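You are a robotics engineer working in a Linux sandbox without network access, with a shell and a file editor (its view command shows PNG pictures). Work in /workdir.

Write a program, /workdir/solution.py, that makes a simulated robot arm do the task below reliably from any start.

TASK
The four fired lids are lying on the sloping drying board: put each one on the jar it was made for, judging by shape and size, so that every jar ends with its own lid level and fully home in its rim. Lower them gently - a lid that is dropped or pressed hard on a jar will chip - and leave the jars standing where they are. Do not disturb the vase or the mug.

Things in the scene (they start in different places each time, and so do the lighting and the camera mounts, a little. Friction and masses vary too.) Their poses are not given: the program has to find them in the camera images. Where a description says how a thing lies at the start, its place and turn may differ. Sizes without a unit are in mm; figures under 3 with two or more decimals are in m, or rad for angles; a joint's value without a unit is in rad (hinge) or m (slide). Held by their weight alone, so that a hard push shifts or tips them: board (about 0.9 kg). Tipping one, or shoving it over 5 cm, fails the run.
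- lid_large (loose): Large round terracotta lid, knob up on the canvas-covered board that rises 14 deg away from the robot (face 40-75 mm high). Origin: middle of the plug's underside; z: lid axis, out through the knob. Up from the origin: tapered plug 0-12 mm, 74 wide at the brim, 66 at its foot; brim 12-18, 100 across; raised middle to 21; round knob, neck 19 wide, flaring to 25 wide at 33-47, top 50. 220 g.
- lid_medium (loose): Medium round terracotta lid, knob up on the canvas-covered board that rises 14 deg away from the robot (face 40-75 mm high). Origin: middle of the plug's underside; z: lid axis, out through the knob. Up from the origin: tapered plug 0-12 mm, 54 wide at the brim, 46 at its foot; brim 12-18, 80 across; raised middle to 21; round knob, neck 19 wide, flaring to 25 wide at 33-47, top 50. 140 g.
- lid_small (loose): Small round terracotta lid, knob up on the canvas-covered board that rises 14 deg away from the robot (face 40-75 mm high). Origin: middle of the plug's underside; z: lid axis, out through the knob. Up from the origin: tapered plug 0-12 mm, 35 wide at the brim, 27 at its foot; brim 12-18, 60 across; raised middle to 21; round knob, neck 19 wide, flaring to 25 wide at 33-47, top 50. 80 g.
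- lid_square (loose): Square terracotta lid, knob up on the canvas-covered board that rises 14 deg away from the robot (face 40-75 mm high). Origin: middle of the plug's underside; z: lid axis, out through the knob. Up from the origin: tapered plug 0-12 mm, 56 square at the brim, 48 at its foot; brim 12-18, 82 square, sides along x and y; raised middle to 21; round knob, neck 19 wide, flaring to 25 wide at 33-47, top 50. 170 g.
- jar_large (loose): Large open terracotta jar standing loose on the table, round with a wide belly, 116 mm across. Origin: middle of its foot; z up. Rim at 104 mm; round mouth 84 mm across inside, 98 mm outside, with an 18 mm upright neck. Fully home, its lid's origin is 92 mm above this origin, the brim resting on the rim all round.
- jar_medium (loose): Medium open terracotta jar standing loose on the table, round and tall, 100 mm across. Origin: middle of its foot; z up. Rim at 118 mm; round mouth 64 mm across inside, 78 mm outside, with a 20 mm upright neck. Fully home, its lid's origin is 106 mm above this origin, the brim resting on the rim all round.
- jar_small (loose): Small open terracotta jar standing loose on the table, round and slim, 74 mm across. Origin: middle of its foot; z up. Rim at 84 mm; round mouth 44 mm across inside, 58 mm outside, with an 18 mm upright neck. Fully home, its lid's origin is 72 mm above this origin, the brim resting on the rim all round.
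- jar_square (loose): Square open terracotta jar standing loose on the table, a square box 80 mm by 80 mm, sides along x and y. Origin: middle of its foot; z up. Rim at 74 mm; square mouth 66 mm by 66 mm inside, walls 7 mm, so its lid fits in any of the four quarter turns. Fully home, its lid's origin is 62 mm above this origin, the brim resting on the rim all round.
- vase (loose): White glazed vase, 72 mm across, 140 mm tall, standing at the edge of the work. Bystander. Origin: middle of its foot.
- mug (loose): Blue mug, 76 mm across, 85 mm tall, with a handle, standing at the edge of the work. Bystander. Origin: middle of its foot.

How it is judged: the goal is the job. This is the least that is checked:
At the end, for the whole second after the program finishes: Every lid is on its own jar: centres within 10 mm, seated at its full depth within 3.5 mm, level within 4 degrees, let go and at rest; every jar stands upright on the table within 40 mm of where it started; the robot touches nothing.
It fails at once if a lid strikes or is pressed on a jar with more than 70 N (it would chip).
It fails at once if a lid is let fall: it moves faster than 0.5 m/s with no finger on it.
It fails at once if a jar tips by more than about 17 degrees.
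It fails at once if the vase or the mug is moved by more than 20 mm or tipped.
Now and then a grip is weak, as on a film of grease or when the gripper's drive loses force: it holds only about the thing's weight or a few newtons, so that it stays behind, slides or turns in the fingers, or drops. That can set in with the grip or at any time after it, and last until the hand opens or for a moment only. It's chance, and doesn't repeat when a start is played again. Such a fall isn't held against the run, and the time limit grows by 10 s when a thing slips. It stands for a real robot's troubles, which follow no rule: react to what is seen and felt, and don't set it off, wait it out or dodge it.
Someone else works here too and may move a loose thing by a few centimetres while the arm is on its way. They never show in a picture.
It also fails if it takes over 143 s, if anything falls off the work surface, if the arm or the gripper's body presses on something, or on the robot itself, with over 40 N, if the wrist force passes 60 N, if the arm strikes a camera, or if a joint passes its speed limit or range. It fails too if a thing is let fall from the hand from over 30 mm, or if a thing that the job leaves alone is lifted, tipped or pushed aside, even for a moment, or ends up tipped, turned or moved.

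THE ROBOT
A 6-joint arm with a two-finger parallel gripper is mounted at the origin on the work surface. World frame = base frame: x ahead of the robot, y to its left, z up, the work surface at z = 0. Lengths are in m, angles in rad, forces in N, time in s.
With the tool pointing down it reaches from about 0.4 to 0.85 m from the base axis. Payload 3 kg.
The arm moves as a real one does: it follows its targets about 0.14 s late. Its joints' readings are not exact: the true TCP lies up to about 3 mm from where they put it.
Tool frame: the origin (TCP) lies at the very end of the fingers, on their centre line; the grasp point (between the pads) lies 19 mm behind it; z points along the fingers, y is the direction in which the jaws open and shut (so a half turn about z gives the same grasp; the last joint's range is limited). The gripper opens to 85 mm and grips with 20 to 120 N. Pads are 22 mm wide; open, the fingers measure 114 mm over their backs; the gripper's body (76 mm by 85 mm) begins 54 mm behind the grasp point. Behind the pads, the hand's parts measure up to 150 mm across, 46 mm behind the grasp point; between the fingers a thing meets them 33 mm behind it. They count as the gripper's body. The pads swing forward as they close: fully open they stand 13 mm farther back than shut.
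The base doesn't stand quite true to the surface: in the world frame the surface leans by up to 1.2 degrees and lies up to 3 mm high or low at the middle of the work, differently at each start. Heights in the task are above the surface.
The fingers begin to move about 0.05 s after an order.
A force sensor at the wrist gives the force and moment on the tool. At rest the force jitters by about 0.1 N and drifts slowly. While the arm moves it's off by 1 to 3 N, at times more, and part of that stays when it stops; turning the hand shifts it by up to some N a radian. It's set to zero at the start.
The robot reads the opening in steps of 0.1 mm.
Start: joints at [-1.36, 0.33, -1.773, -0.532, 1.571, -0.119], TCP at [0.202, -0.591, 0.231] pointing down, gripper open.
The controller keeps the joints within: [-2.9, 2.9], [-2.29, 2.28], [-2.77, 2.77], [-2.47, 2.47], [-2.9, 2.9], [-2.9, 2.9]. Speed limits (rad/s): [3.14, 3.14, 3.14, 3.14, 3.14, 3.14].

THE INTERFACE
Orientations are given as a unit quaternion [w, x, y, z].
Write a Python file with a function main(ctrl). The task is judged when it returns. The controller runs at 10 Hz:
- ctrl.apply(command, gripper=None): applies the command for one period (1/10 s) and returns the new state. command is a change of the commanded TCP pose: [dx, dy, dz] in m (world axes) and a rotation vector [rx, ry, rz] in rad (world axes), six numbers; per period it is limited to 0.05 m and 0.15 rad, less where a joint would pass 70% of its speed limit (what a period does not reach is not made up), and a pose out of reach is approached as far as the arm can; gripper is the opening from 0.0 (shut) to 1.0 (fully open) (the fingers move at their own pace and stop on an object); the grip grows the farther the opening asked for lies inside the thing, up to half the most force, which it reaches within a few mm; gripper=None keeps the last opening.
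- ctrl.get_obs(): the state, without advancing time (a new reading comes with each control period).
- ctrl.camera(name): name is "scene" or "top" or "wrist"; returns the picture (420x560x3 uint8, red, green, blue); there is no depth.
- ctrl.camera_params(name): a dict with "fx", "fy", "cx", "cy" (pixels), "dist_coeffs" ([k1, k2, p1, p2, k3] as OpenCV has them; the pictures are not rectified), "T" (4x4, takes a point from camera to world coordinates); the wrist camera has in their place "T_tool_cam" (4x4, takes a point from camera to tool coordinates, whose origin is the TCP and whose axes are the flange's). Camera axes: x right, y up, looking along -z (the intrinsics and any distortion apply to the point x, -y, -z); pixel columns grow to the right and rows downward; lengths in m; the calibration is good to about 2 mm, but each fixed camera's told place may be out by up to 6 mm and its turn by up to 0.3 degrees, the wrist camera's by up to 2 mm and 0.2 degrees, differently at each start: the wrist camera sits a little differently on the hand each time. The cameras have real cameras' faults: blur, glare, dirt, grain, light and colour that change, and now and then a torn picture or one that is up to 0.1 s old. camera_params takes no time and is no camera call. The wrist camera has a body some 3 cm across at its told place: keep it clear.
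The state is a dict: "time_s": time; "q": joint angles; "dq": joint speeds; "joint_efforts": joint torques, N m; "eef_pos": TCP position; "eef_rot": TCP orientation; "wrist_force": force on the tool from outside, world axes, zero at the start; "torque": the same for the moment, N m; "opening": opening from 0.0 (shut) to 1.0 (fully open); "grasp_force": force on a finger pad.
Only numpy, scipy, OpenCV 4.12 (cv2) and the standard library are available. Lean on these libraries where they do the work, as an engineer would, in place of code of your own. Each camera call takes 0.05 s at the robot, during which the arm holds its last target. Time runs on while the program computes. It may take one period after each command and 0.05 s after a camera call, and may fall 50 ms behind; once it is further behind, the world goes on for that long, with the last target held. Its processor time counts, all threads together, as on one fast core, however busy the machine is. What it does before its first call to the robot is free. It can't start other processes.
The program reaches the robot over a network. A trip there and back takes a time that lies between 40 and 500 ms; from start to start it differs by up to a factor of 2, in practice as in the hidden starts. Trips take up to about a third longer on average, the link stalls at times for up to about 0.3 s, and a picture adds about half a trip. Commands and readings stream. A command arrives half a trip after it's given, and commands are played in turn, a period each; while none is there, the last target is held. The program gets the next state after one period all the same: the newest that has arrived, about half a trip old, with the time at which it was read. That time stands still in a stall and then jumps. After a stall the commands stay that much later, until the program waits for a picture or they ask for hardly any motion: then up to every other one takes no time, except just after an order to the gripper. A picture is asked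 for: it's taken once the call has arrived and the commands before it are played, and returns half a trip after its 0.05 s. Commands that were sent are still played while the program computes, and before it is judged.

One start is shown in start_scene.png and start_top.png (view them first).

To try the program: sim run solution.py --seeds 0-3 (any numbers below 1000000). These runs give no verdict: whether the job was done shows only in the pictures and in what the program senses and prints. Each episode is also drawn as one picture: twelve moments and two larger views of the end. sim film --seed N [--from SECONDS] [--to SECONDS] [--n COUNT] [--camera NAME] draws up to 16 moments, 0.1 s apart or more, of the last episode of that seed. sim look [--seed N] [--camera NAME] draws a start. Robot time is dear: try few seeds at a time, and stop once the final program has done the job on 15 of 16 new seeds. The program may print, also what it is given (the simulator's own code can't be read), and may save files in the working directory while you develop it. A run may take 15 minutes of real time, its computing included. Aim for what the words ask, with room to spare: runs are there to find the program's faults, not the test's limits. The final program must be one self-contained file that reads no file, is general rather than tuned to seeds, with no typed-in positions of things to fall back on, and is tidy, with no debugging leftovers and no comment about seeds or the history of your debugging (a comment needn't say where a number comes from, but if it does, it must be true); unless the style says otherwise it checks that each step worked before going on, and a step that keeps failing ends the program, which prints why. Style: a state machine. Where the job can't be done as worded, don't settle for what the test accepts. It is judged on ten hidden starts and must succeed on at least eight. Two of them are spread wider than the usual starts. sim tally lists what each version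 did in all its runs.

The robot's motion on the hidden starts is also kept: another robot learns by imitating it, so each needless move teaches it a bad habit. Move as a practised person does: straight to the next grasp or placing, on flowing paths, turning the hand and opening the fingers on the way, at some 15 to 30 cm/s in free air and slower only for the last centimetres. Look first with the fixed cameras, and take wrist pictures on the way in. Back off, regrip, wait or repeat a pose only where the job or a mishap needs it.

View /workdir/start_scene.png

View /workdir/start_top.png

```bash
cd /workdir; ls -la; sim --help; sim run --help; sim film --help; sim look --help; nproc; python3 -V
```

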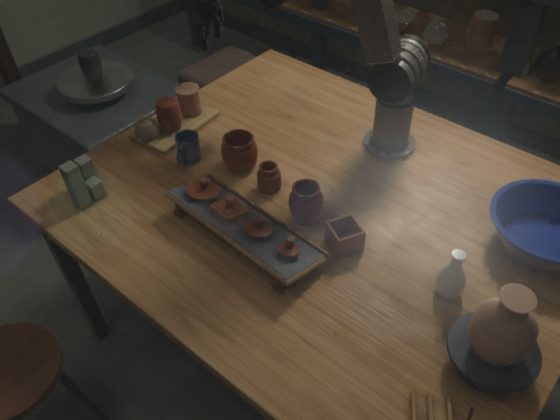

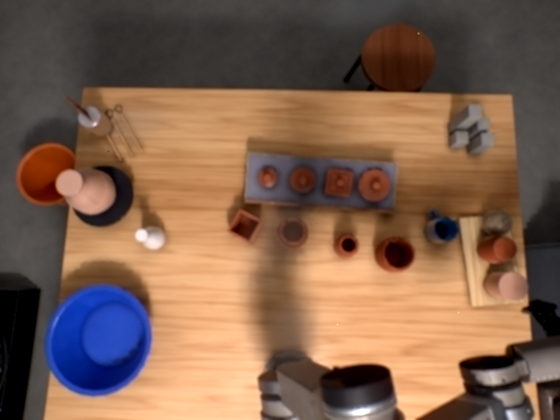

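```text
total 544
drwxr-xr-x  3 agent agent   4096 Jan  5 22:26 .
drwxr-xr-x 23 root  root    4096 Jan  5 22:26 ..
drwxr-xr-x  2 agent agent   4096 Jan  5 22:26 pics
-rw-r--r--  1 agent agent 284215 Jan  1  1970 start_scene.png
-rw-r--r--  1 agent agent 256684 Jan  1  1970 start_top.png
usage: sim [-h] {run,look,film,tally} ...

positional arguments:
  {run,look,film,tally}

options:
  -h, --help            show this help message and exit
usage: sim run [-h] [--seeds SEEDS] [--film] program

positional arguments:
  program

options:
  -h, --help     show this help message and exit
  --seeds SEEDS
  --film
usage: sim film [-h] [--seed SEED] [--from START] [--to STOP] [--n N]
                [--camera CAMERA]

options:
  -h, --help       show this help message and exit
  --seed SEED
  --from START
  --to STOP
  --n N
  --camera CAMERA
usage: sim look [-h] [--seed SEED] [--camera CAMERA]

options:
  -h, --help       show this help message and exit
  --seed SEED
  --camera CAMERA
4
Python 3.13.15
```

```bash
cd /workdir; for s in 0 1 2; do sim look --seed $s; done; sim look --seed 1 --camera wrist; ls -la pics; python3 -c "import cv2,scipy,numpy;print(cv2.__version__,scipy.__version__,numpy.__version__)"; pip list 2>/dev/null
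```

```text
picture: /workdir/pics/look_1.png
picture: /workdir/pics/look_2.png
picture: /workdir/pics/look_3.png
picture: /workdir/pics/look_4.png
total 1272
drwxr-xr-x 2 agent agent   4096 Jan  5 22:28 .
drwxr-xr-x 3 agent agent   4096 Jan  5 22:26 ..
-rw-r--r-- 1 agent agent 368122 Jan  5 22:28 look_1.png
-rw-r--r-- 1 agent agent 304292 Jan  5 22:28 look_2.png
-rw-r--r-- 1 agent agent 305105 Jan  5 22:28 look_3.png
-rw-r--r-- 1 agent agent 310329 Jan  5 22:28 look_4.png
4.12.0 1.16.1 2.3.5
```

```bash
cd /workdir; python3 -c "
import cv2,numpy as np
I=[cv2.imread(f'pics/look_{i}.png') for i in (1,2,3,4)]
print([i.shape for i in I])
cv2.imwrite('m.png',np.vstack([np.hstack(I[:2]),np.hstack(I[2:])]))"
```

View /workdir/m.png

```text
[(420, 560, 3), (420, 560, 3), (420, 560, 3), (420, 560, 3)]
```

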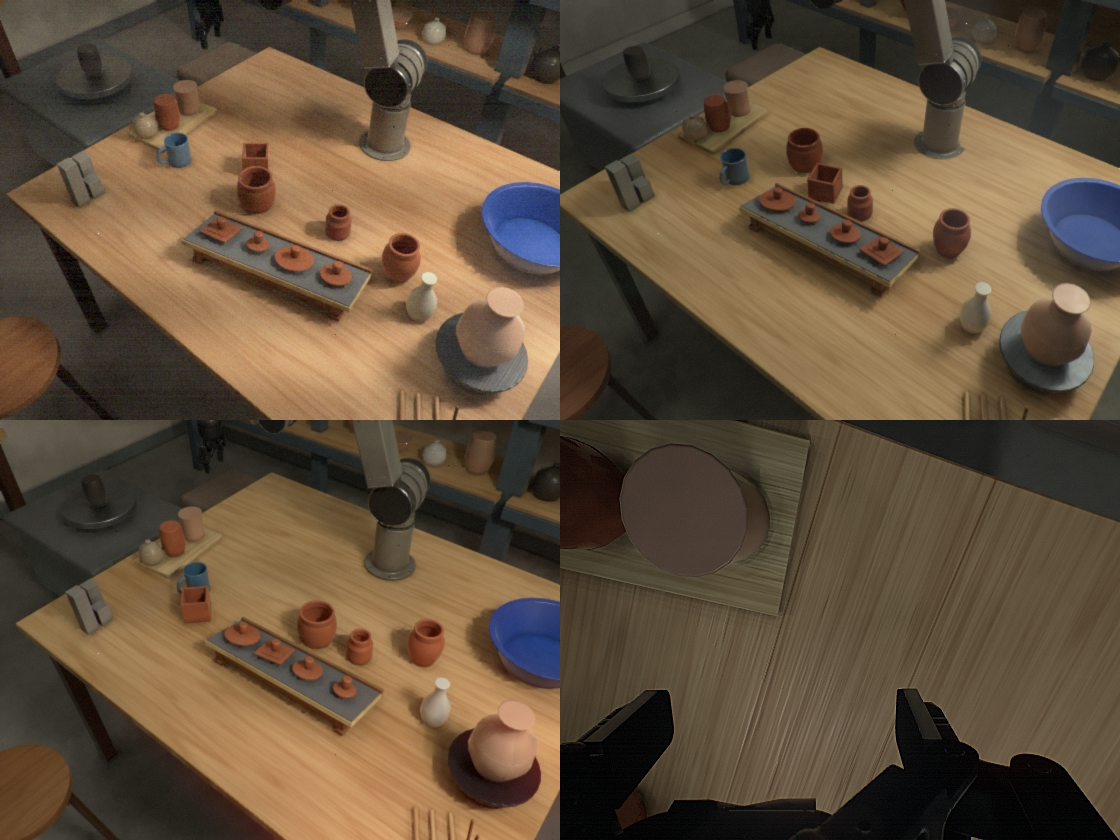

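```bash
cd /workdir; mkdir -p data; cat > probe.py <<'E'
import pickle, numpy as np, os
def main(ctrl):
    d={'obs':ctrl.get_obs()}
    for n in ('top','scene','wrist'):
        t=ctrl.get_obs()['time_s']
        d[n]=[ctrl.camera(n) for _ in range(1 if n=='wrist' else 2)]
        d[n+'_p']=ctrl.camera_params(n)
        print(n,t,ctrl.get_obs()['time_s'])
    key='%.5f'%np.array(d['top_p']['T'])[0,3]
    print(key)
    if len(os.listdir('data'))<1:
        print({k:v for k,v in d.items() if k not in('top','scene','wrist')})
    pickle.dump(d,open('data/p_%s.pkl'%key,'wb'))
E
sim run probe.py --seeds 0-5; ls data pics
```

```text
seed 0: ran (2.16 s)
  peaks (forces smoothed over 0.04 s; joint_speed as a share of its limit): {'wrist_N': 0.02, 'joint_speed': 0.0}
  printed:
    top 0.0 0.3083
    scene 0.3083 0.65
    wrist 0.65 0.825
    0.32367
seed 1: ran (1.94 s)
  peaks (forces smoothed over 0.04 s; joint_speed as a share of its limit): {'wrist_N': 0.02, 'joint_speed': 0.0}
  printed:
    top 0.0 0.2333
    scene 0.2333 0.4917
    wrist 0.4917 0.6167
    0.32496
    {'obs': {'time_s': 0.0, 'q': array([-1.36021165,  0.33039501, -1.77327775, -0.53168797,  1.57080313,
           -0.11898803]), 'dq': array([-2.43448742e-04,  1.29340371e-04, -7.11970771e-04,  3.51465523e-05,
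            1.40575431e-03,  6.04439785e-04]), 'joint_efforts': array([ 6.41877013e-01, -4.91533266e+01,  2.30670049e+01, -5.65707510e+00,
            3.84536898e-02,  2.11919443e-02]), 'eef_pos': array([ 0.20222409, -0.59113133,  0.23072796]), 'eef_rot': array([-4.03020937e-04,  8.13522678e-01, -5.81532888e-01, -4.36687758e-04]), 'wrist_force': array([0., 0., 0.]), 'torque': array([0.01085463, 0.007236  , 0.00409014]), 'grasp_force': 0.0, 'opening': 1.000526932084309}, 'top_p': {'fx': 370.37, 'fy': 370.37, 'cx': 279.5, 'cy': 209.5, 'dist_coeffs': array([-0.05,  0.06,  0.  ,  0.  ,  0.  ]), 'T': array([[-0.02024023,  0.9862054 , -0.16428401,  0.32495625],
           [-0.99979359, -0.02025524,  0.00158397,  0.0380349 ],
           [-0.00176549,  0.16428216,  0.98641181,  1.21418776],
           [ 0.        ,  0.        ,  0.        ,  1.        ]])}, 'scene_p': {'fx': 528.0333333333334, 'fy': 528.0333333333334, 'cx': 295.25, 'cy': 222.68333333333334, 'dist_coeffs': array([-0.0103,  0.    ,  0.    ,  0.    ,  0.    ]), 'T': array([[-0.62348113, -0.54630119,  0.55930875,  1.30088876],
           [ 0.78169267, -0.44938098,  0.43245035,  0.65654427],
           [ 0.01509458,  0.70683219,  0.7072202 ,  1.05289559],
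           [ 0.        ,  0.        ,  0.        ,  1.        ]])}, 'wrist_p': {'fx': 369.36666666666673, 'fy': 369.36666666666673, 'cx': 276.93333333333334, 'cy': 209.61666666666667, 'dist_coeffs': array([0.043, 0.   , 0.   , 0.   , 0.   ]), 'T_tool_cam': array([[-4.10290394e-04,  9.64362623e-01,  2.64583756e-01,
             6.76418954e-02],
           [ 9.99999704e-01,  5.67707600e-04, -5.18496370e-04,
             1.82258509e-02],
           [-6.50224728e-04,  2.64583465e-01, -9.64362570e-01,
            -1.42179731e-01],
           [ 0.00000000e+00,  0.00000000e+00,  0.00000000e+00,
             1.00000000e+00]])}}
seed 2: ran (2.13 s)
  peaks (forces smoothed over 0.04 s; joint_speed as a share of its limit): {'wrist_N': 0.02, 'joint_speed': 0.0}
  printed:
    top 0.0 0.3
    scene 0.3 0.6167
    wrist 0.6167 0.7833
    0.31185
seed 3: ran (1.97 s)
  peaks (forces smoothed over 0.04 s; joint_speed as a share of its limit): {'wrist_N': 0.02, 'joint_speed': 0.0}
  printed:
    top 0.0 0.25
    scene 0.25 0.5167
    wrist 0.5167 0.65
    0.30613
seed 4: ran (2.11 s)
  peaks (forces smoothed over 0.04 s; joint_speed as a share of its limit): {'wrist_N': 0.02, 'joint_speed': 0.0}
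  printed:
    top 0.0 0.2833
    scene 0.2833 0.6167
    wrist 0.6167 0.775
    0.32170
seed 5: ran (1.98 s)
  peaks (forces smoothed over 0.04 s; joint_speed as a share of its limit): {'wrist_N': 0.02, 'joint_speed': 0.0}
  printed:
    top 0.0 0.2333
    scene 0.2333 0.5167
    wrist 0.5167 0.6583
    0.31708
6 run
data:
p_0.30613.pkl
p_0.31185.pkl
p_0.31708.pkl
p_0.32170.pkl
p_0.32367.pkl
p_0.32496.pkl

pics:
look_1.png
look_2.png
look_3.png
look_4.png
```

```bash
cd /workdir; i=0; for k in 0.32367 0.32496 0.31185 0.30613 0.32170 0.31708; do mv data/p_$k.pkl data/s$i.pkl; i=$((i+1)); done; python3 -c "
import cv2,numpy as np,pickle
np.set_printoptions(precision=4,suppress=True)
D=[pickle.load(open(f'data/s{i}.pkl','rb')) for i in range(6)]
for d in D: print(d['wrist_p']['T_tool_cam'][:3].ravel(), d['top_p']['fx'],d['wrist_p']['fx'])
I=[cv2.resize(d['top'][0][120:310,130:470,::-1],None,fx=2.6,fy=2.6,interpolation=cv2.INTER_CUBIC) for d in D]
cv2.imwrite('m.png',np.vstack([np.hstack(I[i:i+2]) for i in (0,2,4)]))
I=[cv2.resize(d['scene'][0][110:330,130:470,::-1],None,fx=2.6,fy=2.6,interpolation=cv2.INTER_CUBIC) for d in D]
cv2.imwrite('m2.png',np.vstack([np.hstack(I[i:i+2]) for i in (0,2,4)]))"
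```

View /workdir/m.png

View /workdir/m2.png

```text
[-0.0004  0.9644  0.2646  0.0676  1.      0.0006 -0.0005  0.0182 -0.0007
  0.2646 -0.9644 -0.1422] 370.37 369.36666666666673
[-0.0004  0.9644  0.2646  0.0676  1.      0.0006 -0.0005  0.0182 -0.0007
  0.2646 -0.9644 -0.1422] 370.37 369.36666666666673
[-0.0004  0.9644  0.2646  0.0676  1.      0.0006 -0.0005  0.0182 -0.0007
  0.2646 -0.9644 -0.1422] 370.37 369.36666666666673
[-0.0004  0.9644  0.2646  0.0676  1.      0.0006 -0.0005  0.0182 -0.0007
  0.2646 -0.9644 -0.1422] 370.37 369.36666666666673
[-0.0004  0.9644  0.2646  0.0676  1.      0.0006 -0.0005  0.0182 -0.0007
  0.2646 -0.9644 -0.1422] 370.37 369.36666666666673
[-0.0004  0.9644  0.2646  0.0676  1.      0.0006 -0.0005  0.0182 -0.0007
  0.2646 -0.9644 -0.1422] 370.37 369.36666666666673
```

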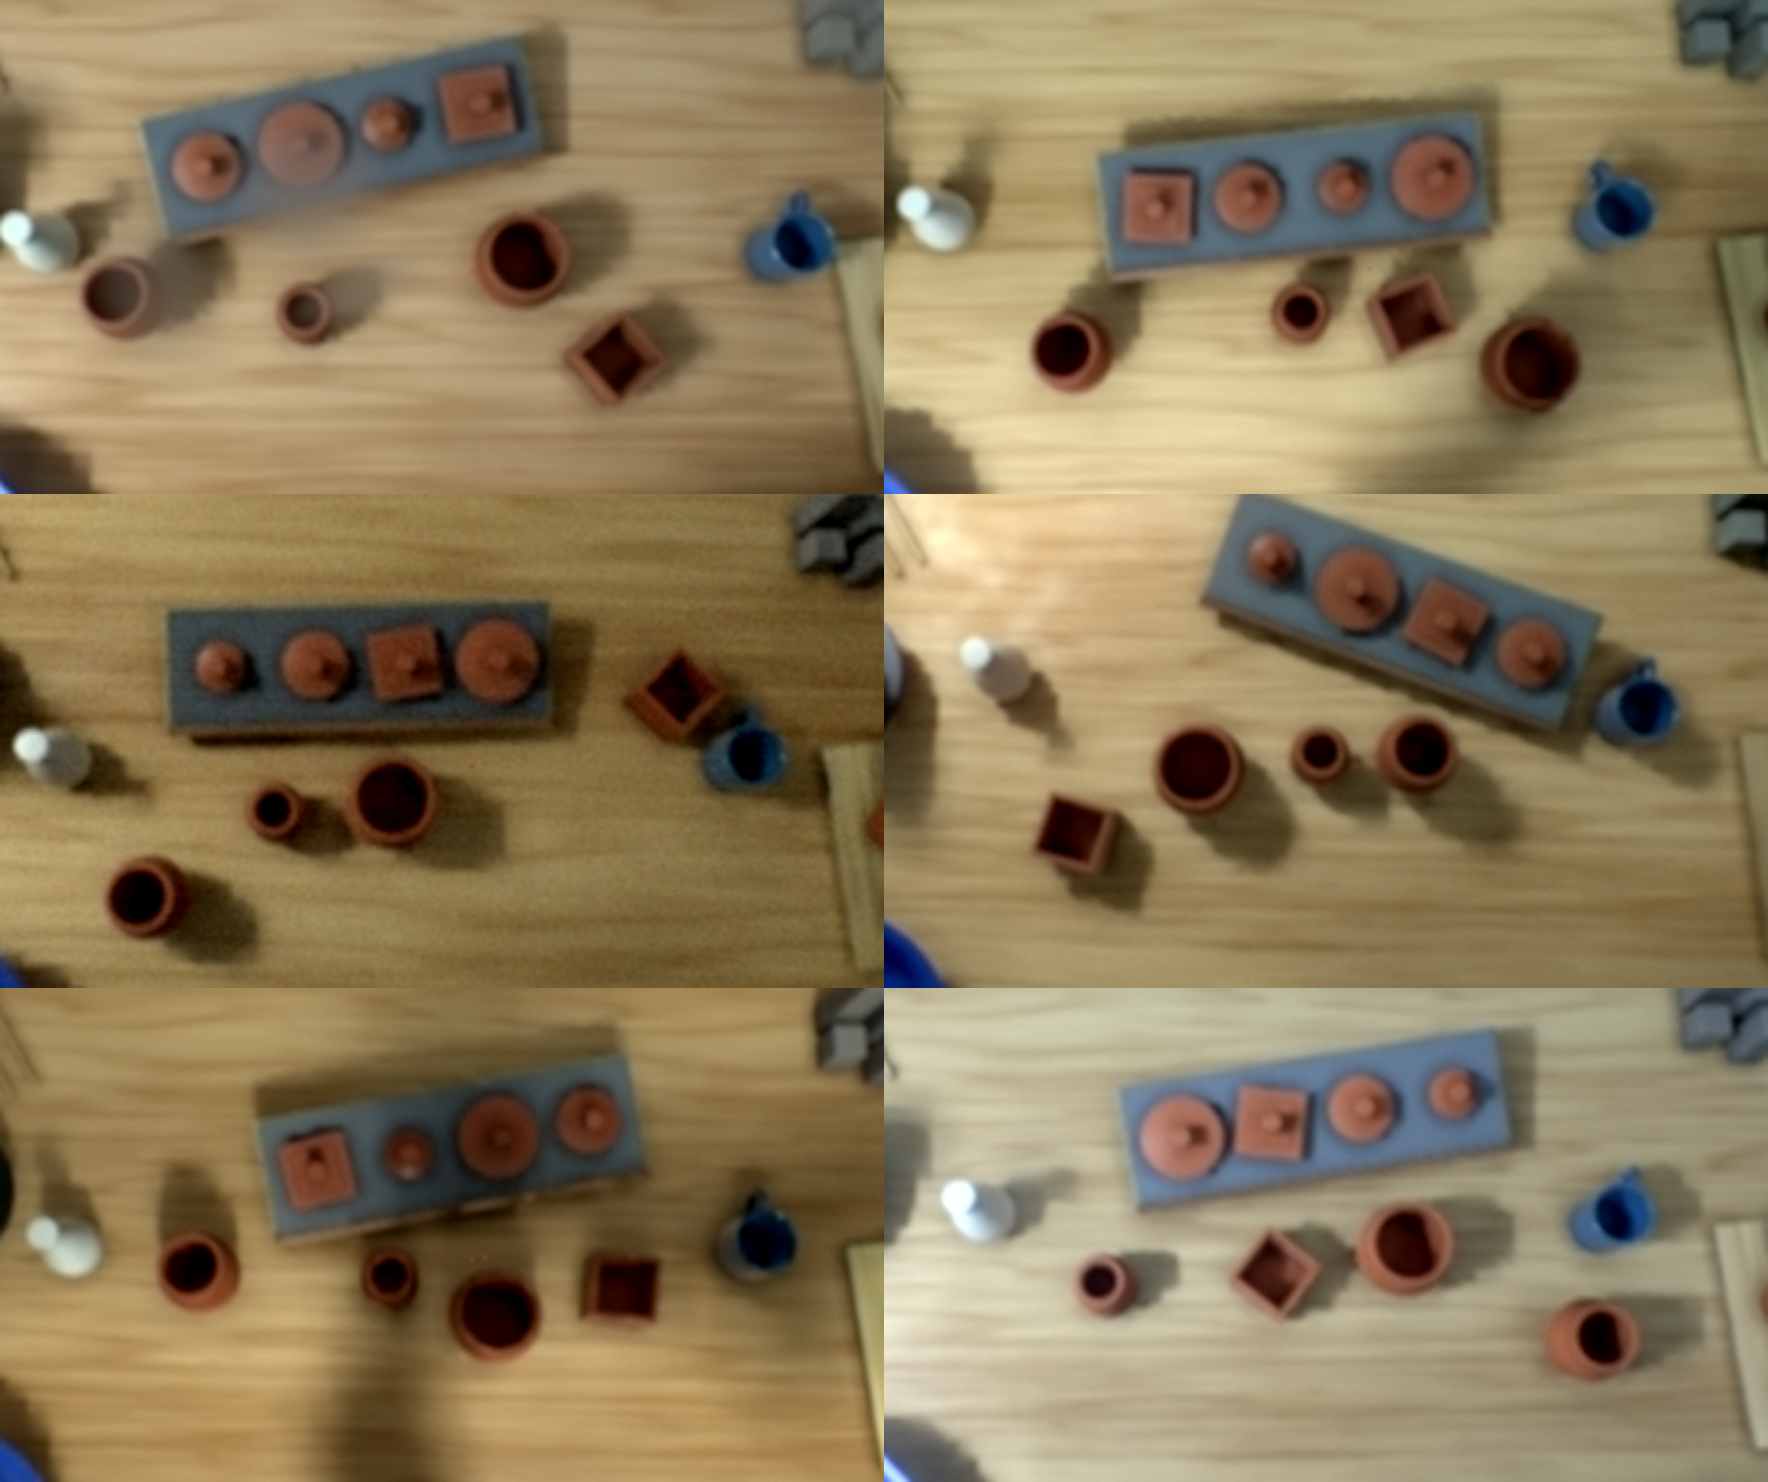

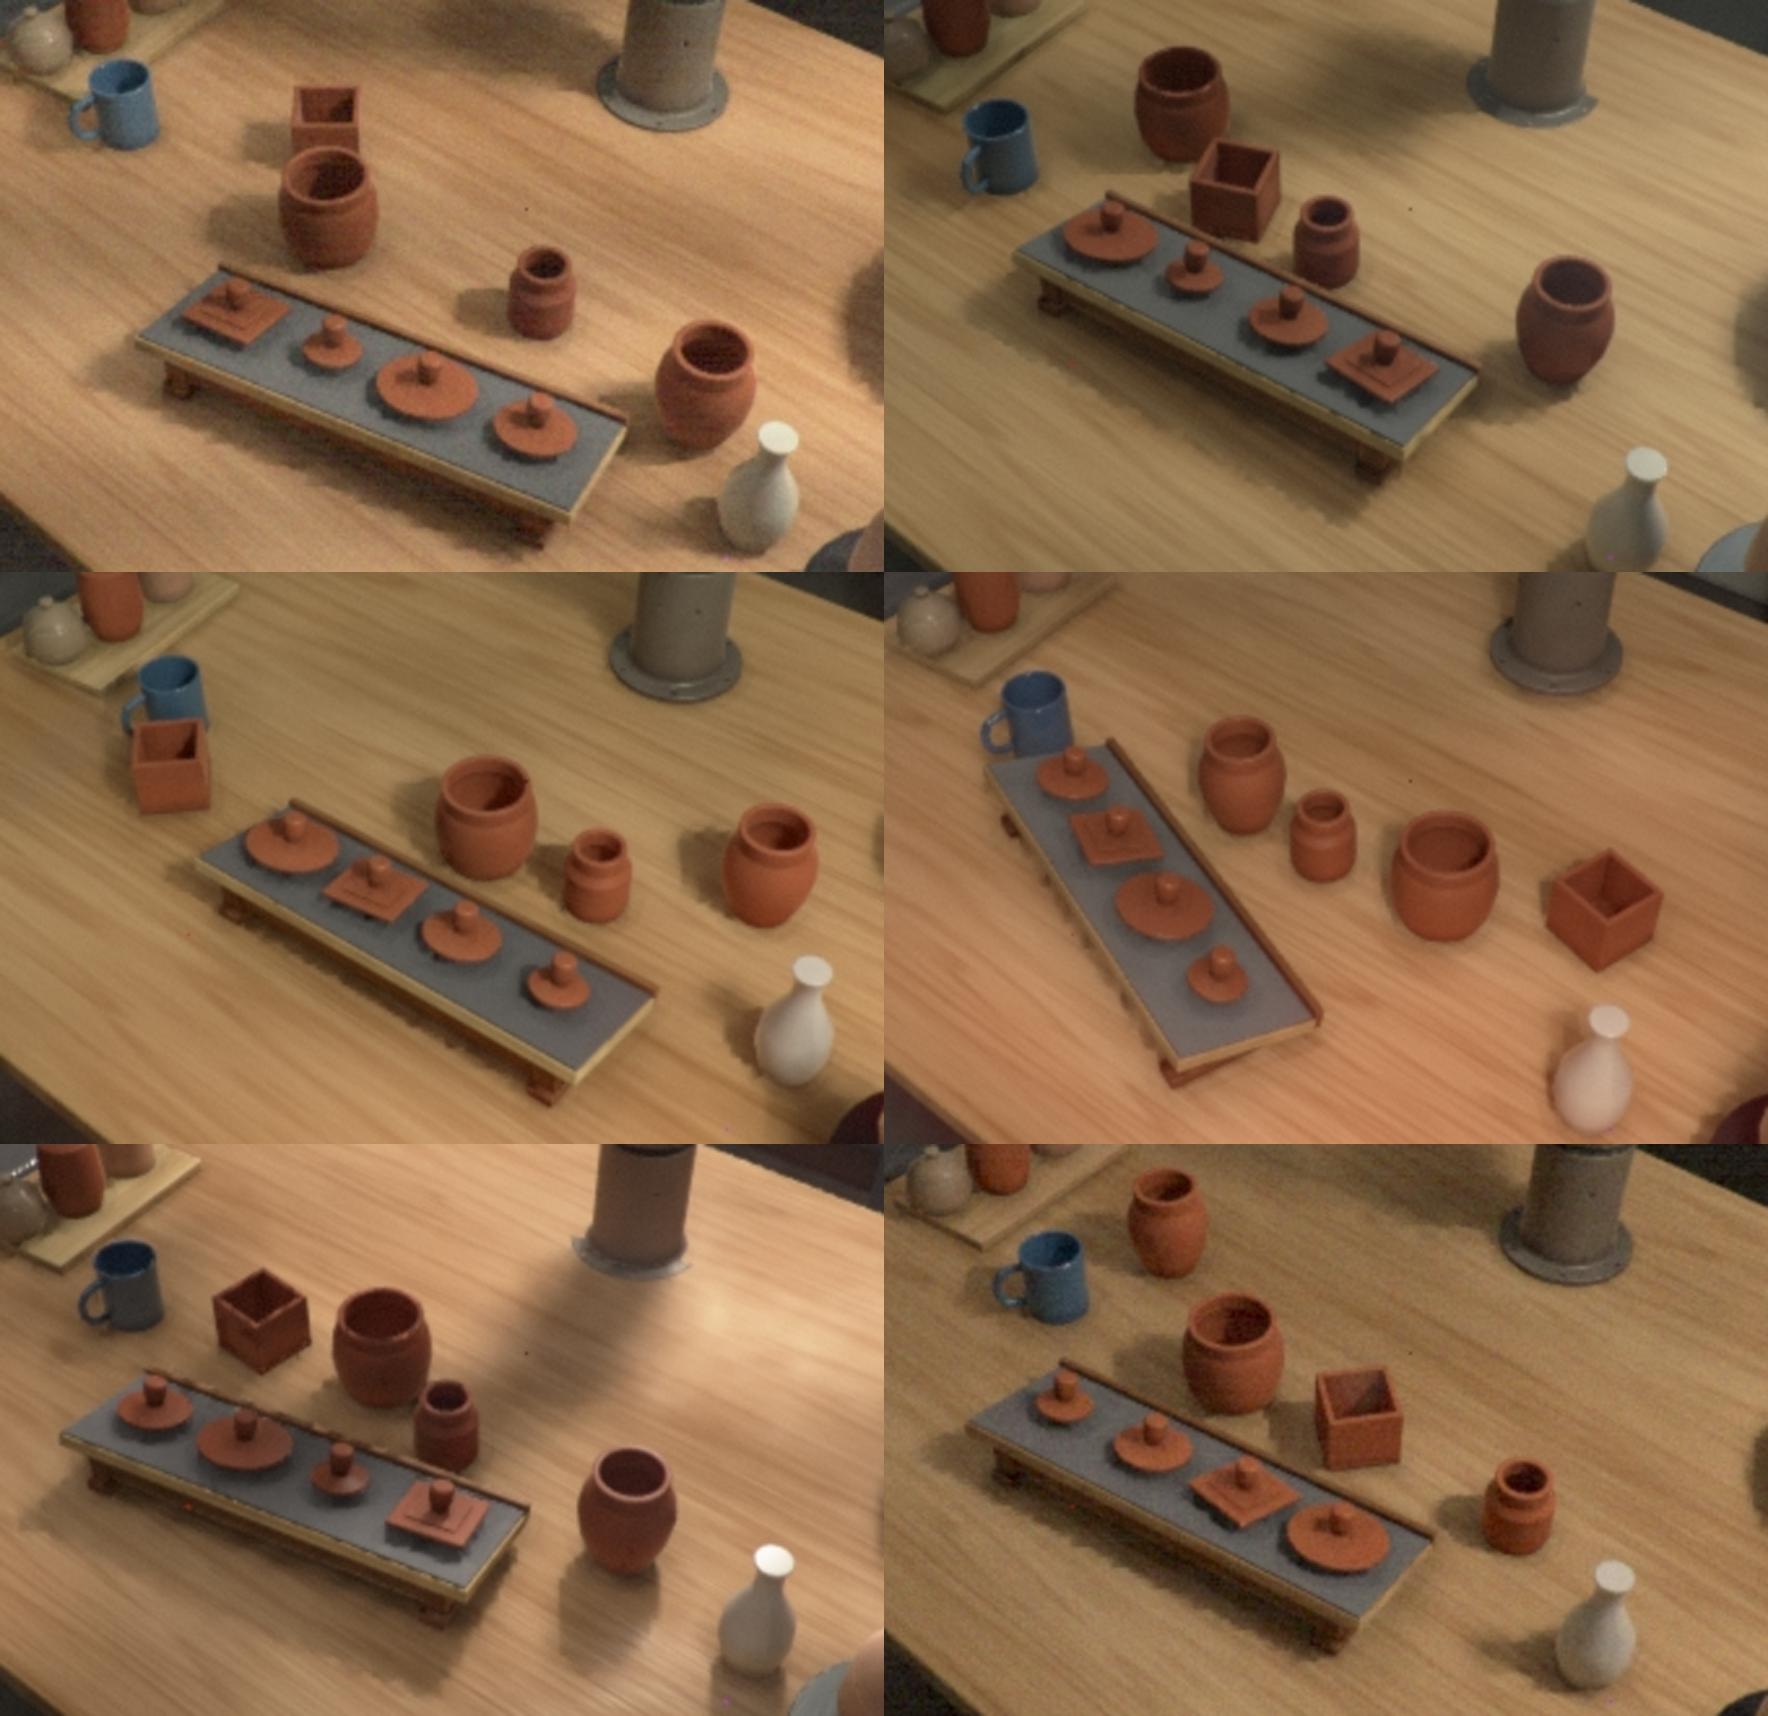

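```bash
cd /workdir; cat > t1.py <<'E'
import cv2,numpy as np,pickle
D=[pickle.load(open(f'data/s{i}.pkl','rb')) for i in range(6)]
D.append(dict(top=[cv2.imread('start_top.png')[...,::-1]],scene=[cv2.imread('start_scene.png')[...,::-1]]))
rows=[]
for d in D:
    row=[]
    for n,sl in (('top',np.s_[100:320,130:470]),('scene',np.s_[110:330,130:470])):
        im=cv2.GaussianBlur(d[n][0].astype(np.float32),(0,0),.8)[sl]
        w=np.median(im.reshape(-1,3),0)
        r,g,b=np.moveaxis(im/w,2,0)
        s=(r+g+b)/3+.1
        u=(r-g)/s; v=(b-g)/s
        row+=[np.clip((u+.45*v)*300+60,0,255),np.clip((b-r)/s*200+60,0,255)]
        m=(b-r)/s>.5
        print(n,w,np.median(u[m]),np.median(v[m]))
    rows.append(np.hstack(row))
cv2.imwrite('m.png',np.vstack(rows))
E
python3 t1.py
```

View /workdir/m.png

```text
top [154.08383 131.9622   98.49189] -0.22561902 0.3886313
scene [162.31577  122.58226   87.592026] -0.28997493 0.4175889
top [163.31985 147.22649 106.3967 ] -0.20923063 0.4294763
scene [137.76874 110.79648  76.22174] -0.23642984 0.39874098
top [126.08683  104.793655  61.751213] -0.1886732 0.5154195
scene [146.33293 114.58003  75.18475] -0.15857701 0.36346722
top [146.04996 128.24423  90.80124] -0.21861339 0.41902444
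scene [149.61234 108.93082  74.20636] -0.23924138 0.5172442
top [146.80164 121.18111  76.30695] -0.20286798 0.4540764
scene [149.61177  114.410416  82.98894 ] -0.26593724 0.5087015
top [163.01282 154.12646 129.18007] -0.19600734 0.38219503
scene [140.35226 106.40991  71.86037] -0.19419087 0.3688524
top [183.32196 130.732    88.91475] -0.16519326 0.49402955
scene [100.36919  85.5682   68.03625] -0.21909522 0.34488446
[ WARN:0@0.125] global loadsave.cpp:1063 imwrite_ Unsupported depth image for selected encoder is fallbacked to CV_8U.
```

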